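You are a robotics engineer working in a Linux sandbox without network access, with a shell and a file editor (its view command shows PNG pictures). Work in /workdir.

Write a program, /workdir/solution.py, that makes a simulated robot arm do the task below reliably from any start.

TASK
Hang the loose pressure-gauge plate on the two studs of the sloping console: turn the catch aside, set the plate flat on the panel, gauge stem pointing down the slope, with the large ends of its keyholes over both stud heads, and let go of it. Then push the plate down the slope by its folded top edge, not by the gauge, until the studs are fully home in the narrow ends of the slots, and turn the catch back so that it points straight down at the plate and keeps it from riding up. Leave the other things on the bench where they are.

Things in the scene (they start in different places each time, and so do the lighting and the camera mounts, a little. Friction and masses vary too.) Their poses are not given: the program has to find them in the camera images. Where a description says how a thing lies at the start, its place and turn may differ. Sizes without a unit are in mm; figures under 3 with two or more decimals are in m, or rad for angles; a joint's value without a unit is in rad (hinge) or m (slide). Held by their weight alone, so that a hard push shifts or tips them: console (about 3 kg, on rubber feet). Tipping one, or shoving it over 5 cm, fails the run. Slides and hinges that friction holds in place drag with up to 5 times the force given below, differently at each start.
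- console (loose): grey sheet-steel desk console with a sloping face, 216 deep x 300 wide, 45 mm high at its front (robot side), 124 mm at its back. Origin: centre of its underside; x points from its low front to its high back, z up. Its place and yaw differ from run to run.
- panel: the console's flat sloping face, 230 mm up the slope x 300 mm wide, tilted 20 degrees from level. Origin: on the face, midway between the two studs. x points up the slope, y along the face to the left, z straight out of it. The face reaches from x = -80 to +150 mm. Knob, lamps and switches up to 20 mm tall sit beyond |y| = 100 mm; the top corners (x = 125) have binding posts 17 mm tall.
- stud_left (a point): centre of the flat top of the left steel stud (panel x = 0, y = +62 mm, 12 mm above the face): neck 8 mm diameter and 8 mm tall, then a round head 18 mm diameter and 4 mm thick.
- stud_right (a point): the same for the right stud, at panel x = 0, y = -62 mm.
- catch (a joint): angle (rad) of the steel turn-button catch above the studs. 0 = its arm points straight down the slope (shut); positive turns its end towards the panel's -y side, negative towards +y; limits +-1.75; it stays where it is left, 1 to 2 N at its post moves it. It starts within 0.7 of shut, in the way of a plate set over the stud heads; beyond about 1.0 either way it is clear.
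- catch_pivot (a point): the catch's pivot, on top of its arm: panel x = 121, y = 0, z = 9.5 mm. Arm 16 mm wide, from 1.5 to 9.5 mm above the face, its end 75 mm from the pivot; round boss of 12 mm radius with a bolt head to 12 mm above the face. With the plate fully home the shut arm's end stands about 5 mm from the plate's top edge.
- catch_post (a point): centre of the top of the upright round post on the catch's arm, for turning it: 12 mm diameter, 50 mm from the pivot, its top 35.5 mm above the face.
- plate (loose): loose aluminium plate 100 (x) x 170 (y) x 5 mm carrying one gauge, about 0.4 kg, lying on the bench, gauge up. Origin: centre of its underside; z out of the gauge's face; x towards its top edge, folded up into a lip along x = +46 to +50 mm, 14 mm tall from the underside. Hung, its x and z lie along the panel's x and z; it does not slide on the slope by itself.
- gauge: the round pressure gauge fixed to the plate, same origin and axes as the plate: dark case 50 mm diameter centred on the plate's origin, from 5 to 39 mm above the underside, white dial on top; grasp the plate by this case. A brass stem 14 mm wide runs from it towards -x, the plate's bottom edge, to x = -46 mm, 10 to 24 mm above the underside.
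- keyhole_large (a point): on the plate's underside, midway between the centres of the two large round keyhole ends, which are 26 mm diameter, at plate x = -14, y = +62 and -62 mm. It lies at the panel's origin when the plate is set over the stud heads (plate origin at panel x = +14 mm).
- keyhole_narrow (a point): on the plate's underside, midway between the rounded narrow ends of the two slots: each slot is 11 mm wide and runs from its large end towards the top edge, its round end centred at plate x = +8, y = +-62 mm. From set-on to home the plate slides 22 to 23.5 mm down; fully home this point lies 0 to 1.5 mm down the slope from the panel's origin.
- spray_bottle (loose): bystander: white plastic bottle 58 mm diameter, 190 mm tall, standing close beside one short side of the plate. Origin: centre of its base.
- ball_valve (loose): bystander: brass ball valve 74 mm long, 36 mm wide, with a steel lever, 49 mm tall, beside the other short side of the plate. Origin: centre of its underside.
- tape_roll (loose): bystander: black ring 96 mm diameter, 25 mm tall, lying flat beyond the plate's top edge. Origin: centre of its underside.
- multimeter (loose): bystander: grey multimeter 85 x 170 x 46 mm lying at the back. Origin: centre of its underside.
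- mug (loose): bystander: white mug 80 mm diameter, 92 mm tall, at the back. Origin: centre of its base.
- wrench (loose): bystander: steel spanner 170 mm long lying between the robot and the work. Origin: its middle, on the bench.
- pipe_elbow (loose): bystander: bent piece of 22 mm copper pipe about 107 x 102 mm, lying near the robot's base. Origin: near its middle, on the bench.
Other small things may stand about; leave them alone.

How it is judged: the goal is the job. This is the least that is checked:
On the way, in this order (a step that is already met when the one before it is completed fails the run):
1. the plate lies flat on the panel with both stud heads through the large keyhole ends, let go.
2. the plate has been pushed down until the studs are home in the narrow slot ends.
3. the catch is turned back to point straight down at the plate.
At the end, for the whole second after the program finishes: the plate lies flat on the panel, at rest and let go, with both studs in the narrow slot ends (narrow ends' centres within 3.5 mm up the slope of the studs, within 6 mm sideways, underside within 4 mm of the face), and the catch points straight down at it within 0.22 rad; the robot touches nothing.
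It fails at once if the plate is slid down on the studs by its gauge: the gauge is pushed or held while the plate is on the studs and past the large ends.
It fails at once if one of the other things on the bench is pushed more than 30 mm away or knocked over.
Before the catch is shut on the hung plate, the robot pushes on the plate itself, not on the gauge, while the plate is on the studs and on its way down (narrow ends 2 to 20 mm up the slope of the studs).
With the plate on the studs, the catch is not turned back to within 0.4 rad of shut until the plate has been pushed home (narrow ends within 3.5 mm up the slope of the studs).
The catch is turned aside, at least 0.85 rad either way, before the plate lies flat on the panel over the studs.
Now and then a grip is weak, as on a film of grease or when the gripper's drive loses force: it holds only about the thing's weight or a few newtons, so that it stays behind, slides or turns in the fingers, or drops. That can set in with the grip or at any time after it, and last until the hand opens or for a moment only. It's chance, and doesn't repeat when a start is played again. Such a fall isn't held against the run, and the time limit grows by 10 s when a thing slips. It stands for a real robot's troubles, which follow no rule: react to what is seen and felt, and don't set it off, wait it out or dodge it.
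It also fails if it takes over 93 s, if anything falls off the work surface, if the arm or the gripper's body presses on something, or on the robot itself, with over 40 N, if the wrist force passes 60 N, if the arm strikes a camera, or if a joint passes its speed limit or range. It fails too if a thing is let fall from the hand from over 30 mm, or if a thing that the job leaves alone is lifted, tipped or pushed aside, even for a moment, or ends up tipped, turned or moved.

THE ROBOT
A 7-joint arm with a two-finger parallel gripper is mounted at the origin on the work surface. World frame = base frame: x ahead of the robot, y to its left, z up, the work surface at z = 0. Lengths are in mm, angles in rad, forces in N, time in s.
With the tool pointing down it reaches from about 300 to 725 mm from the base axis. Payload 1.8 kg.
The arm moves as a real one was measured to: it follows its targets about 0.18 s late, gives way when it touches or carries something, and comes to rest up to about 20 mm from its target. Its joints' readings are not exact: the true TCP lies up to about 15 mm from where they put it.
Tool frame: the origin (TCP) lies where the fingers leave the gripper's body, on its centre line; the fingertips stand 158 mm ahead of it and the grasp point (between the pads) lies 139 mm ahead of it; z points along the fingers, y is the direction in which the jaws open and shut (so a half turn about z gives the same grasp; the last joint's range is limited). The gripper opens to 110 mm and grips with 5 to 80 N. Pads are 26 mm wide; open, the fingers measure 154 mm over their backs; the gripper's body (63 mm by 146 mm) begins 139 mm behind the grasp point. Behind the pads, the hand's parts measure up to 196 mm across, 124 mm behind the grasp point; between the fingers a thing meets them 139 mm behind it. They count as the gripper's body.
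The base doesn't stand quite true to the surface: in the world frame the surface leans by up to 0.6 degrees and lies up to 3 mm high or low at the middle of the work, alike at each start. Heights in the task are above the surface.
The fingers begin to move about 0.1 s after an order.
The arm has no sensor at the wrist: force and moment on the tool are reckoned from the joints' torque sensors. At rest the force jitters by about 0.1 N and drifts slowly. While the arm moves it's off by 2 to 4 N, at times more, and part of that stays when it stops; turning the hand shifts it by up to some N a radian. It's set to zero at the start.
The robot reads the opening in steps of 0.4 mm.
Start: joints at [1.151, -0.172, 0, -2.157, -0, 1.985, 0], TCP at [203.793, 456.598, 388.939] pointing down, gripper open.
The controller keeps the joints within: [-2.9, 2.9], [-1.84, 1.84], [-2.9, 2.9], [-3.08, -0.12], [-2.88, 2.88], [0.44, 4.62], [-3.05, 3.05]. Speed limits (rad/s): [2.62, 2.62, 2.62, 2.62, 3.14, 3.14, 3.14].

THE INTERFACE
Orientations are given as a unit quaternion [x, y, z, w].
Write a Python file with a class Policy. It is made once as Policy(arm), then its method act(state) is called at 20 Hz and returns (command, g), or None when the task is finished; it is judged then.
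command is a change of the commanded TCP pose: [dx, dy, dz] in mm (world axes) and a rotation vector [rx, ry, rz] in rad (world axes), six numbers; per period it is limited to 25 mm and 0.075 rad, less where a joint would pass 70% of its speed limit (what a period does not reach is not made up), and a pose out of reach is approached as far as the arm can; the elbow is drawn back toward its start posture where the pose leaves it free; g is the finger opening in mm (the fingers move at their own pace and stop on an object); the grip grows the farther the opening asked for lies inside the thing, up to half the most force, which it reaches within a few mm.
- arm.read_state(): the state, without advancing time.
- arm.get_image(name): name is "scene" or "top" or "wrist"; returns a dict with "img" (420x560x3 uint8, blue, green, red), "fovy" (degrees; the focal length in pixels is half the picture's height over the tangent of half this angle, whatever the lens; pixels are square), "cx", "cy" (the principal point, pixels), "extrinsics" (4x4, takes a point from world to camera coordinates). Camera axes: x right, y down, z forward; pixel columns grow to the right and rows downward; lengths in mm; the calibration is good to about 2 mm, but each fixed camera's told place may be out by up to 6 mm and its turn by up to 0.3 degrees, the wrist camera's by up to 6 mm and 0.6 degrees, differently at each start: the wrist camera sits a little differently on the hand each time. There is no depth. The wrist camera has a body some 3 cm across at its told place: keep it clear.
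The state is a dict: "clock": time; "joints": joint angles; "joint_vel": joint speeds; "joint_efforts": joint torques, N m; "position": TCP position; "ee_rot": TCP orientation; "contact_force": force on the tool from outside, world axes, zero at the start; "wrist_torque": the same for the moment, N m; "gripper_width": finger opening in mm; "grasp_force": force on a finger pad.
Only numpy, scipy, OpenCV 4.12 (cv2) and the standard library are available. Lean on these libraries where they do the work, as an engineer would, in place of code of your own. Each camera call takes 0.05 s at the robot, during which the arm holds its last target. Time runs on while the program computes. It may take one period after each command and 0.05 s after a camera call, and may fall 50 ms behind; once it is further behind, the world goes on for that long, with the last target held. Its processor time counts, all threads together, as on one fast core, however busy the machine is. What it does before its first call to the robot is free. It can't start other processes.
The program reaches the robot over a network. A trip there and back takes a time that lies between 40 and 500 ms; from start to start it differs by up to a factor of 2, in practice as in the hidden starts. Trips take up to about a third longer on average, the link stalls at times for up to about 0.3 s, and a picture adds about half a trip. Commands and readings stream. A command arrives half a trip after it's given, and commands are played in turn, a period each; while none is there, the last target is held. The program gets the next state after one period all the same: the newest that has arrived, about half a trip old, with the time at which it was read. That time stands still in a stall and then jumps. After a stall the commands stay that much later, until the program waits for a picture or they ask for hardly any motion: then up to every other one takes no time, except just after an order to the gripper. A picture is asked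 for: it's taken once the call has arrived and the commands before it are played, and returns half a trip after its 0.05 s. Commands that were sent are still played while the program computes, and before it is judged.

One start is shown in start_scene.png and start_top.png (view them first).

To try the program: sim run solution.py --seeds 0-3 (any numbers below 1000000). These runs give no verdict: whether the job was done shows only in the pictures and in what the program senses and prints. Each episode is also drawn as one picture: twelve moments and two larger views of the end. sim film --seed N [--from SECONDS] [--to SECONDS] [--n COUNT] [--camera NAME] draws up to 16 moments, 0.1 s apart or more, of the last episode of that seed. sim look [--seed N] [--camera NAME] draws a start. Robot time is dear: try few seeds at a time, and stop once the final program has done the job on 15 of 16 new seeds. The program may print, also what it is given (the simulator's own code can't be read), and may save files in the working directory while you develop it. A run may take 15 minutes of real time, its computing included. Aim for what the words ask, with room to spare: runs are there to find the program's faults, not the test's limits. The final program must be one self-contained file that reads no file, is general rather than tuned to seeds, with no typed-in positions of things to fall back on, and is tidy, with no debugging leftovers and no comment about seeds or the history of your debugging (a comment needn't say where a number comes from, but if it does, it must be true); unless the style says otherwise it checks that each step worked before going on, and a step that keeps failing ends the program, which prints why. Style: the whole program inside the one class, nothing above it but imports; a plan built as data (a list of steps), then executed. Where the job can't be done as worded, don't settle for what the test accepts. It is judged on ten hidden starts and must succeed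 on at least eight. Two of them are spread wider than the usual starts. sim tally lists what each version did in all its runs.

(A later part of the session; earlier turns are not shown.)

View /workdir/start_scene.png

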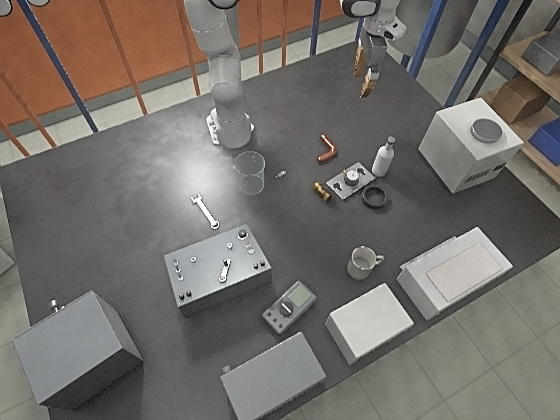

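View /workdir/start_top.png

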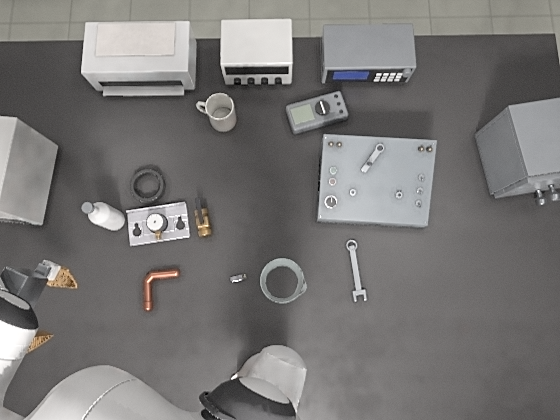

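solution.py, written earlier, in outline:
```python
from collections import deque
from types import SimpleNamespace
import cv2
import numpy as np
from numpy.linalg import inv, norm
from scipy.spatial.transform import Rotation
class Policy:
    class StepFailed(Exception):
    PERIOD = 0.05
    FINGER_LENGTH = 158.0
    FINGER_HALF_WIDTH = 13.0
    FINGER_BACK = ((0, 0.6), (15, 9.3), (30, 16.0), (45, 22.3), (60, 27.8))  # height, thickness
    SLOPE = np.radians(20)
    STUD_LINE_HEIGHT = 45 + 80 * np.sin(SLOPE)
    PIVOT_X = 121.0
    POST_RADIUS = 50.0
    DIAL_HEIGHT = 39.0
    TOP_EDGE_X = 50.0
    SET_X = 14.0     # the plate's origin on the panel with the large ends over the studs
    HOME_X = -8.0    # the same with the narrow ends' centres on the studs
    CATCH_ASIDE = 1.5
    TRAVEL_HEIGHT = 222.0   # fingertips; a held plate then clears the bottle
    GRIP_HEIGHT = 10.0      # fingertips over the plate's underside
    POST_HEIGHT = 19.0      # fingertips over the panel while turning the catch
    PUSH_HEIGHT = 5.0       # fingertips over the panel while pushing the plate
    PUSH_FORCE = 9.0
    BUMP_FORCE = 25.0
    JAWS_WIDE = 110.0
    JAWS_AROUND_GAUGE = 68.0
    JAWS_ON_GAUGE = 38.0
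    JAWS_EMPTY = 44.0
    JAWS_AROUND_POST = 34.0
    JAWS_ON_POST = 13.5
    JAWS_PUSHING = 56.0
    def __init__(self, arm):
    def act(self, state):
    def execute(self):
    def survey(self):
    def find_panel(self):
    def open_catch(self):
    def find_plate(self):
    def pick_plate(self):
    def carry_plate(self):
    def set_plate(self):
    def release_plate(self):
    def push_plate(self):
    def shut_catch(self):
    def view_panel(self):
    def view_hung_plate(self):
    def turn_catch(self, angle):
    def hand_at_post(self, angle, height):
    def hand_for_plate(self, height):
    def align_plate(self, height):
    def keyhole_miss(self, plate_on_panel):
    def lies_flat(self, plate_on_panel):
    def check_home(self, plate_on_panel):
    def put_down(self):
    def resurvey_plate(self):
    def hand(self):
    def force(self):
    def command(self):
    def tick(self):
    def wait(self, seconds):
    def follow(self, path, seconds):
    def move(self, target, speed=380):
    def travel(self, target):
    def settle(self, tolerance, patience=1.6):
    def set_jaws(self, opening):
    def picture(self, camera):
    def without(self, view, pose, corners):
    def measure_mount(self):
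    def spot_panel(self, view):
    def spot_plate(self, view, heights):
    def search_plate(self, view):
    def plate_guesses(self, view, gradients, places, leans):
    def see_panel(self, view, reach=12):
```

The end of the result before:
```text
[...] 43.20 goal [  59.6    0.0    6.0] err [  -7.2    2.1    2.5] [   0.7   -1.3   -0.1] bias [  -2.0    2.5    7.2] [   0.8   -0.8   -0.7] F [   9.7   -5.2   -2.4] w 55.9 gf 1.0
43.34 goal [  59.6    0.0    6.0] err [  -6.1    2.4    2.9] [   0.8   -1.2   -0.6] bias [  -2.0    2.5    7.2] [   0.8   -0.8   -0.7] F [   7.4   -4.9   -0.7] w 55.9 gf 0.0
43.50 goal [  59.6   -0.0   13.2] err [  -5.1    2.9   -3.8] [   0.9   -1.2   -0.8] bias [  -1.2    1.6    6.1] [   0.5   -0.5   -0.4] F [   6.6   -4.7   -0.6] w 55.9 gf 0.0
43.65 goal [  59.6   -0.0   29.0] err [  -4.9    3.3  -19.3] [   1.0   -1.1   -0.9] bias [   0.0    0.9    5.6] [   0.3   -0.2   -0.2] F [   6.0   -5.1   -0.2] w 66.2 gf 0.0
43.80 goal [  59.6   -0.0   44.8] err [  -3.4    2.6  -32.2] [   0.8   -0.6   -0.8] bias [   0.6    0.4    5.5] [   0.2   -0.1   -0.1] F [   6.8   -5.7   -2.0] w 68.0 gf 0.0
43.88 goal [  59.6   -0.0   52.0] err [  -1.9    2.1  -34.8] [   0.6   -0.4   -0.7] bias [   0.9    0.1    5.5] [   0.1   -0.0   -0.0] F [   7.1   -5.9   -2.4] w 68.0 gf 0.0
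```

```bash
cd /workdir; cat > ident.py <<'E'
import pickle,numpy as np,cv2
from solution import Policy as P, inv
np.set_printoptions(precision=3,suppress=True,linewidth=200)
p=P(None)
DH=[(0,333,0),(0,0,-1),(0,316,1),(82.5,0,1),(-82.5,384,-1),(0,0,1),(88,0,1)]
def fk(q,L=107):
    T=np.eye(4);F=[]
    for (a,d,al),t in zip(DH,q):
        ca,sa=(1,0) if al==0 else (0,al);c,s=np.cos(t),np.sin(t)
        T=T@np.array([[c,-s,0,a],[s*ca,c*ca,-sa,-sa*d],[s*sa,c*sa,ca,ca*d],[0,0,0,1]]);F.append(T)
    T=T.copy();T[:3,3]+=L*T[:3,2];F=np.array(F)
    return T,np.vstack([np.cross(F[:,:3,2],T[:3,3]-F[:,:3,3]).T,F[:,:3,2].T])
def load(n):
    if n.startswith('p1'):
        l,_=pickle.load(open(f'data/{n}.pkl','rb'));return [s for s,T in l],[T for s,T in l]
    l=pickle.load(open(f'data/{n}.pkl','rb'))[0];return [e[0] for e in l],[e[6] if len(e)>6 else p.nudged(e[1],e[2])@inv(p.tcp_to_hand) for e in l]
def plot(rows,fn,W=1800,H=170):
    I=np.full((H*len(rows),W,3),255,np.uint8)
    for r,(name,t,ys) in enumerate(rows):
        m=max(np.percentile(abs(y),98) for y in ys)*1.1+1e-9;cv2.line(I,(0,r*H+H//2),(W,r*H+H//2),(200,200,200));cv2.line(I,(0,r*H),(W,r*H),(0,0,0))
        for y,c in zip(ys,[(255,0,0),(0,0,255),(0,160,0),(0,0,0)]):
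            cv2.polylines(I,[np.c_[(t-t[0])/(t[-1]-t[0])*W,r*H+H/2-np.clip(y/m,-1,1)*H/2].astype(np.int32)],False,c,1,cv2.LINE_AA)
        cv2.putText(I,f'{name} +-{m:.3g}',(5,r*H+14),0,.5,(0,0,0))
    cv2.imwrite(fn,I)
Q0=np.array([1.151,-0.172,0,-2.157,0,1.985,0])
def ik(Ts,k,L):
    q=Q0.copy();out=[]
    for T in Ts:
        for it in range(2):
            A,J=fk(q,L);J[:3]/=1000;e=p.difference(T,A);e[:3]/=1000;Ji=np.linalg.pinv(J)
            q=q+Ji@e+(k*(np.eye(7)-Ji@J)@(Q0-q) if it==0 else 0)
        out.append(q)
    return np.array(out)
if __name__=='__main__':
    S,Ts=load('r_216542462')
    for s in S[::200]:
        p.state=s;D=inv(fk(s['joints'])[0])@p.hand()@inv(p.tcp_to_hand);print(D[:3,3],p.angles(D))
    L=107+D[2,3];q=np.array([s['joints'] for s in S]);t=np.array([s['clock'] for s in S]);v=np.array([s['joint_vel'] for s in S])
    for k in (0,.01,.02,.05,.1,.2,.5,1):
        qc=ik(Ts,k,L);print(k,np.std(qc[:-6]-q[6:],axis=0))
    qc=ik(Ts,.2,L)
    plot([(f'j{j+1}',t[2:],[np.clip((qc[:-2]-q[2:])[:,j],-.06,.06),np.clip(.2*v[2:,j],-.06,.06)]) for j in range(7)],'m.png',H=200)
E
python3 ident.py
```

View /workdir/m.png

```text
[ 0.  -0.  83.5] [-0.  0.  0.]
[ 0.  -0.  83.5] [0. 0. 0.]
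[ 0.  -0.  83.5] [0. 0. 0.]
[-0.  -0.  83.5] [ 0. -0.  0.]
[-0.  -0.  83.5] [ 0. -0.  0.]
[-0.  -0.  83.5] [ 0. -0.  0.]
0 [0.258 0.075 0.257 0.032 0.209 0.033 0.166]
0.01 [0.159 0.05  0.157 0.032 0.138 0.031 0.117]
0.02 [0.132 0.044 0.129 0.032 0.126 0.031 0.11 ]
0.05 [0.14  0.043 0.133 0.032 0.126 0.031 0.113]
0.1 [0.151 0.043 0.143 0.032 0.128 0.031 0.116]
0.2 [0.158 0.044 0.15  0.032 0.13  0.03  0.117]
0.5 [0.163 0.044 0.154 0.032 0.131 0.03  0.118]
1 [0.164 0.044 0.156 0.032 0.131 0.03  0.118]
```

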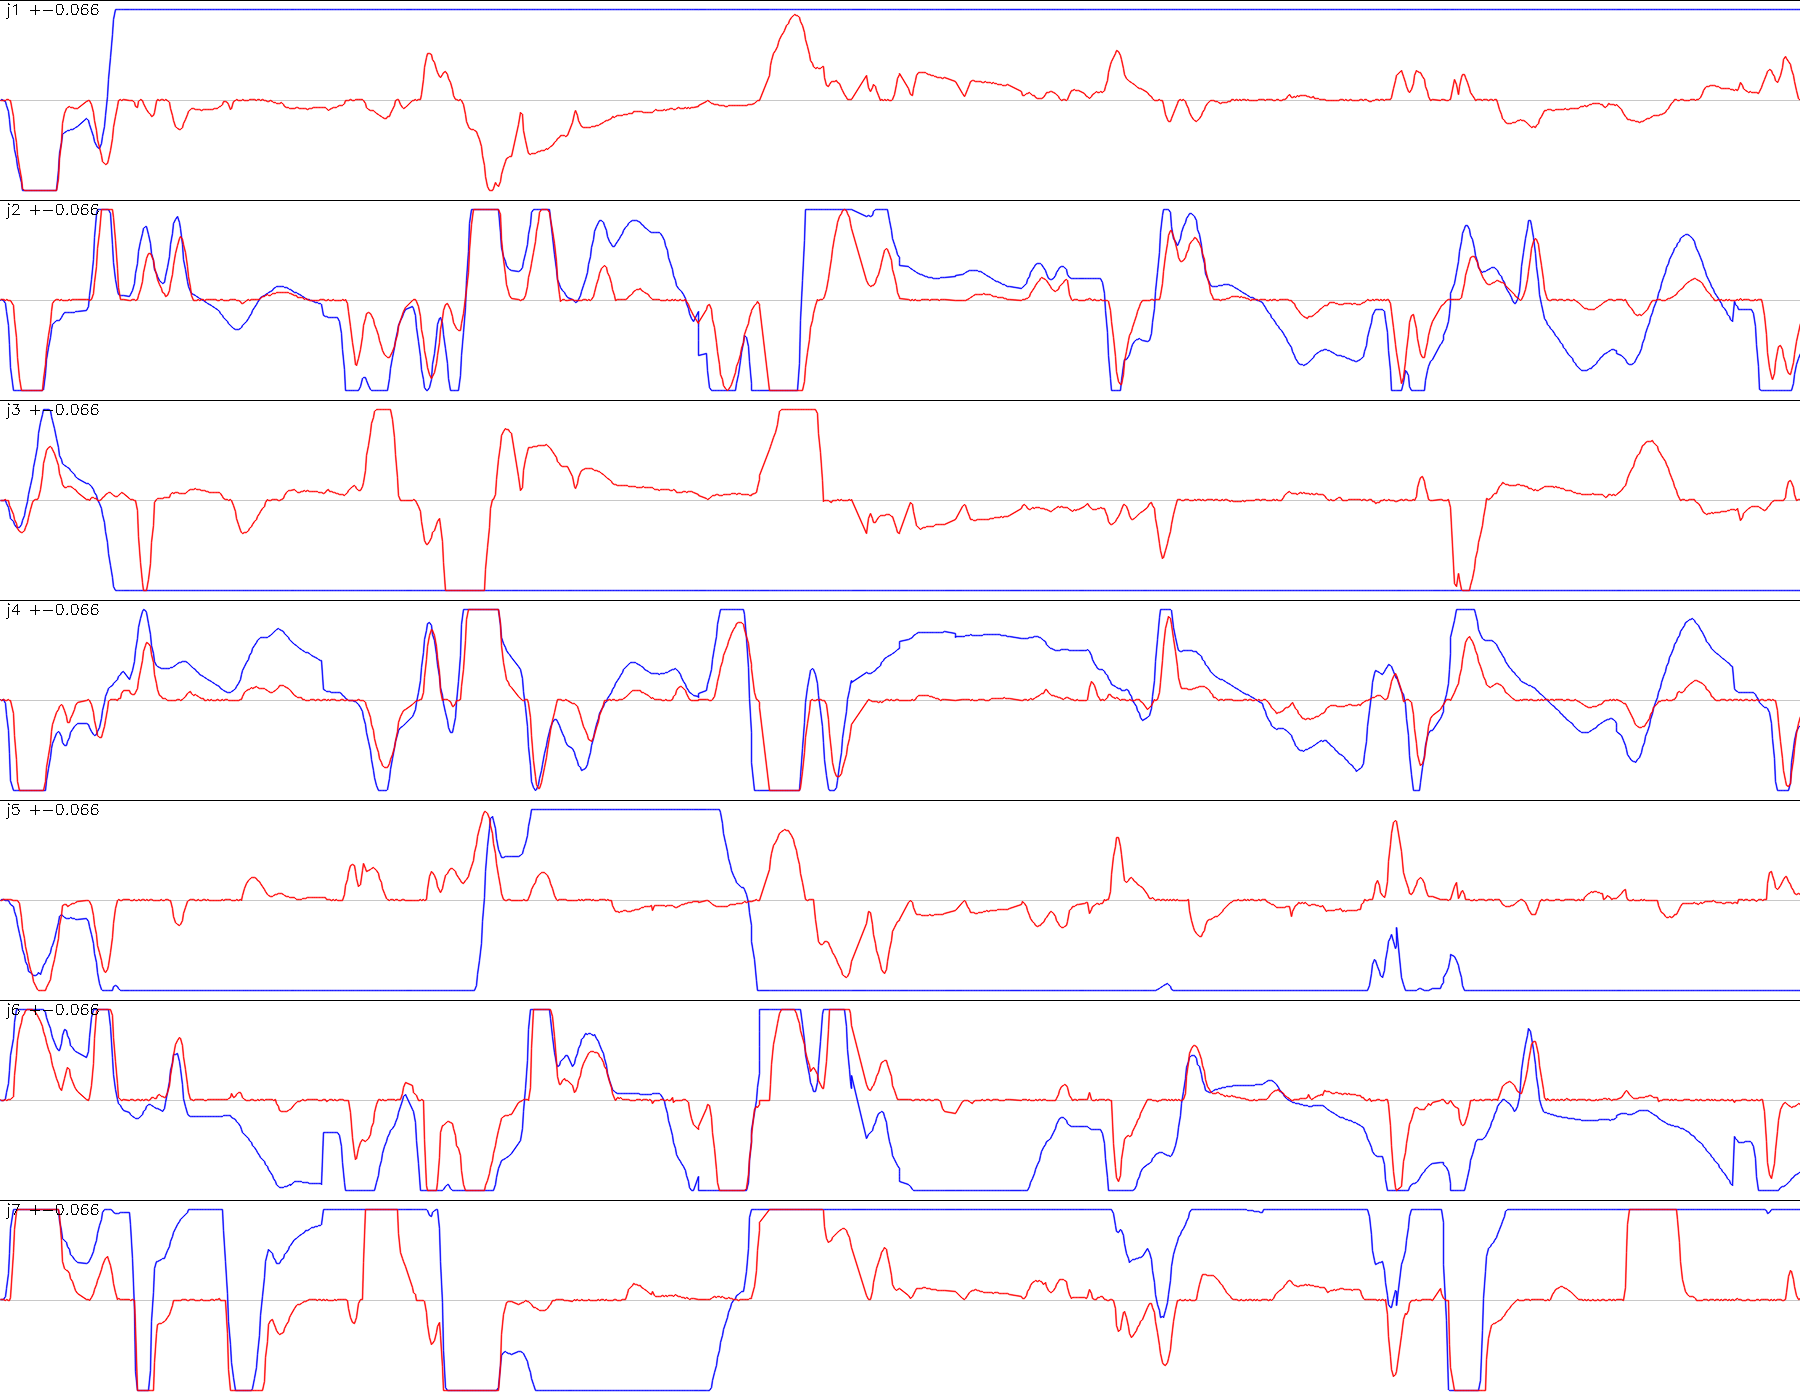

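```bash
cd /workdir; cat > id2.py <<'E'
from ident import *
from scipy.optimize import least_squares
D=[load(n) for n in('r_216542462','p1_74555953')]
def ik(Ts,k,lam=0):
    q=Q0.copy();out=[]
    for T in Ts:
        A,J=fk(q,190.5);J[:3]/=1000;e=p.difference(T,A);e[:3]/=1000;Ji=np.linalg.pinv(J)
        q=q+Ji@e+(np.eye(7)-Ji@J)@(k*(Q0-q));out.append(q)
    return np.array(out)
def res(k):
    return np.concatenate([(ik(Ts,k)[:-6]-np.array([s['joints'] for s in S])[6:])[:,[0,2]].ravel() for S,Ts in D])
r=least_squares(res,np.full(7,.02),x_scale=.01,max_nfev=12);print(r.x,r.fun.std())
S,Ts=D[0];q=np.array([s['joints'] for s in S]);t=np.array([s['clock'] for s in S]);v=np.array([s['joint_vel'] for s in S]);qc=ik(Ts,r.x)
print(q[::60])
plot([(f'j{j+1}',t[2:],[np.clip((qc[:-2]-q[2:])[:,j],-.08,.08),np.clip(.2*v[2:,j],-.08,.08)]) for j in range(7)],'m.png',H=200)
E
python3 id2.py
```

View /workdir/m.png

```text
[-0.     0.033  0.03   0.218  0.061  0.085  0.001] 0.013167285897632835
[[ 1.151 -0.162  0.    -2.156  0.     1.985  0.   ]
 [ 0.531 -0.509  0.063 -2.664 -0.322  2.413  0.999]
 [ 0.38  -0.168 -0.007 -2.573 -0.43   2.684  0.598]
 [ 0.342 -0.147 -0.048 -2.514 -0.376  2.674 -0.1  ]
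 [ 0.265 -0.329  0.271 -2.649 -0.261  2.572  0.851]
 [ 0.181 -0.043 -0.658 -2.026  0.008  2.014 -1.143]
 [-0.272  0.276 -0.211 -2.146  0.076  2.427 -1.244]
 [-0.393  0.309 -0.088 -2.113  0.012  2.435 -1.198]
 [-0.224 -0.479  0.3   -2.476  0.173  2.193 -0.152]
 [ 0.002 -0.276  0.528 -2.701 -0.221  2.728  0.923]
 [ 0.212 -0.259  0.307 -2.689 -0.347  2.701  1.016]
 [ 0.334 -0.25   0.185 -2.655 -0.42   2.665  1.088]
 [ 0.333 -0.093  0.069 -2.51  -0.441  2.688  0.97 ]
 [ 0.342 -0.119  0.089 -2.57  -0.479  2.716  1.043]
 [ 0.381 -0.25   0.092 -2.576 -0.399  2.604  0.994]
 [ 0.415 -0.222 -0.097 -2.513 -0.368  2.586 -0.088]
 [ 0.3   -0.157 -0.004 -2.527 -0.368  2.675 -0.064]
 [ 0.217 -0.13   0.21  -2.542 -0.404  2.69   0.972]]
```

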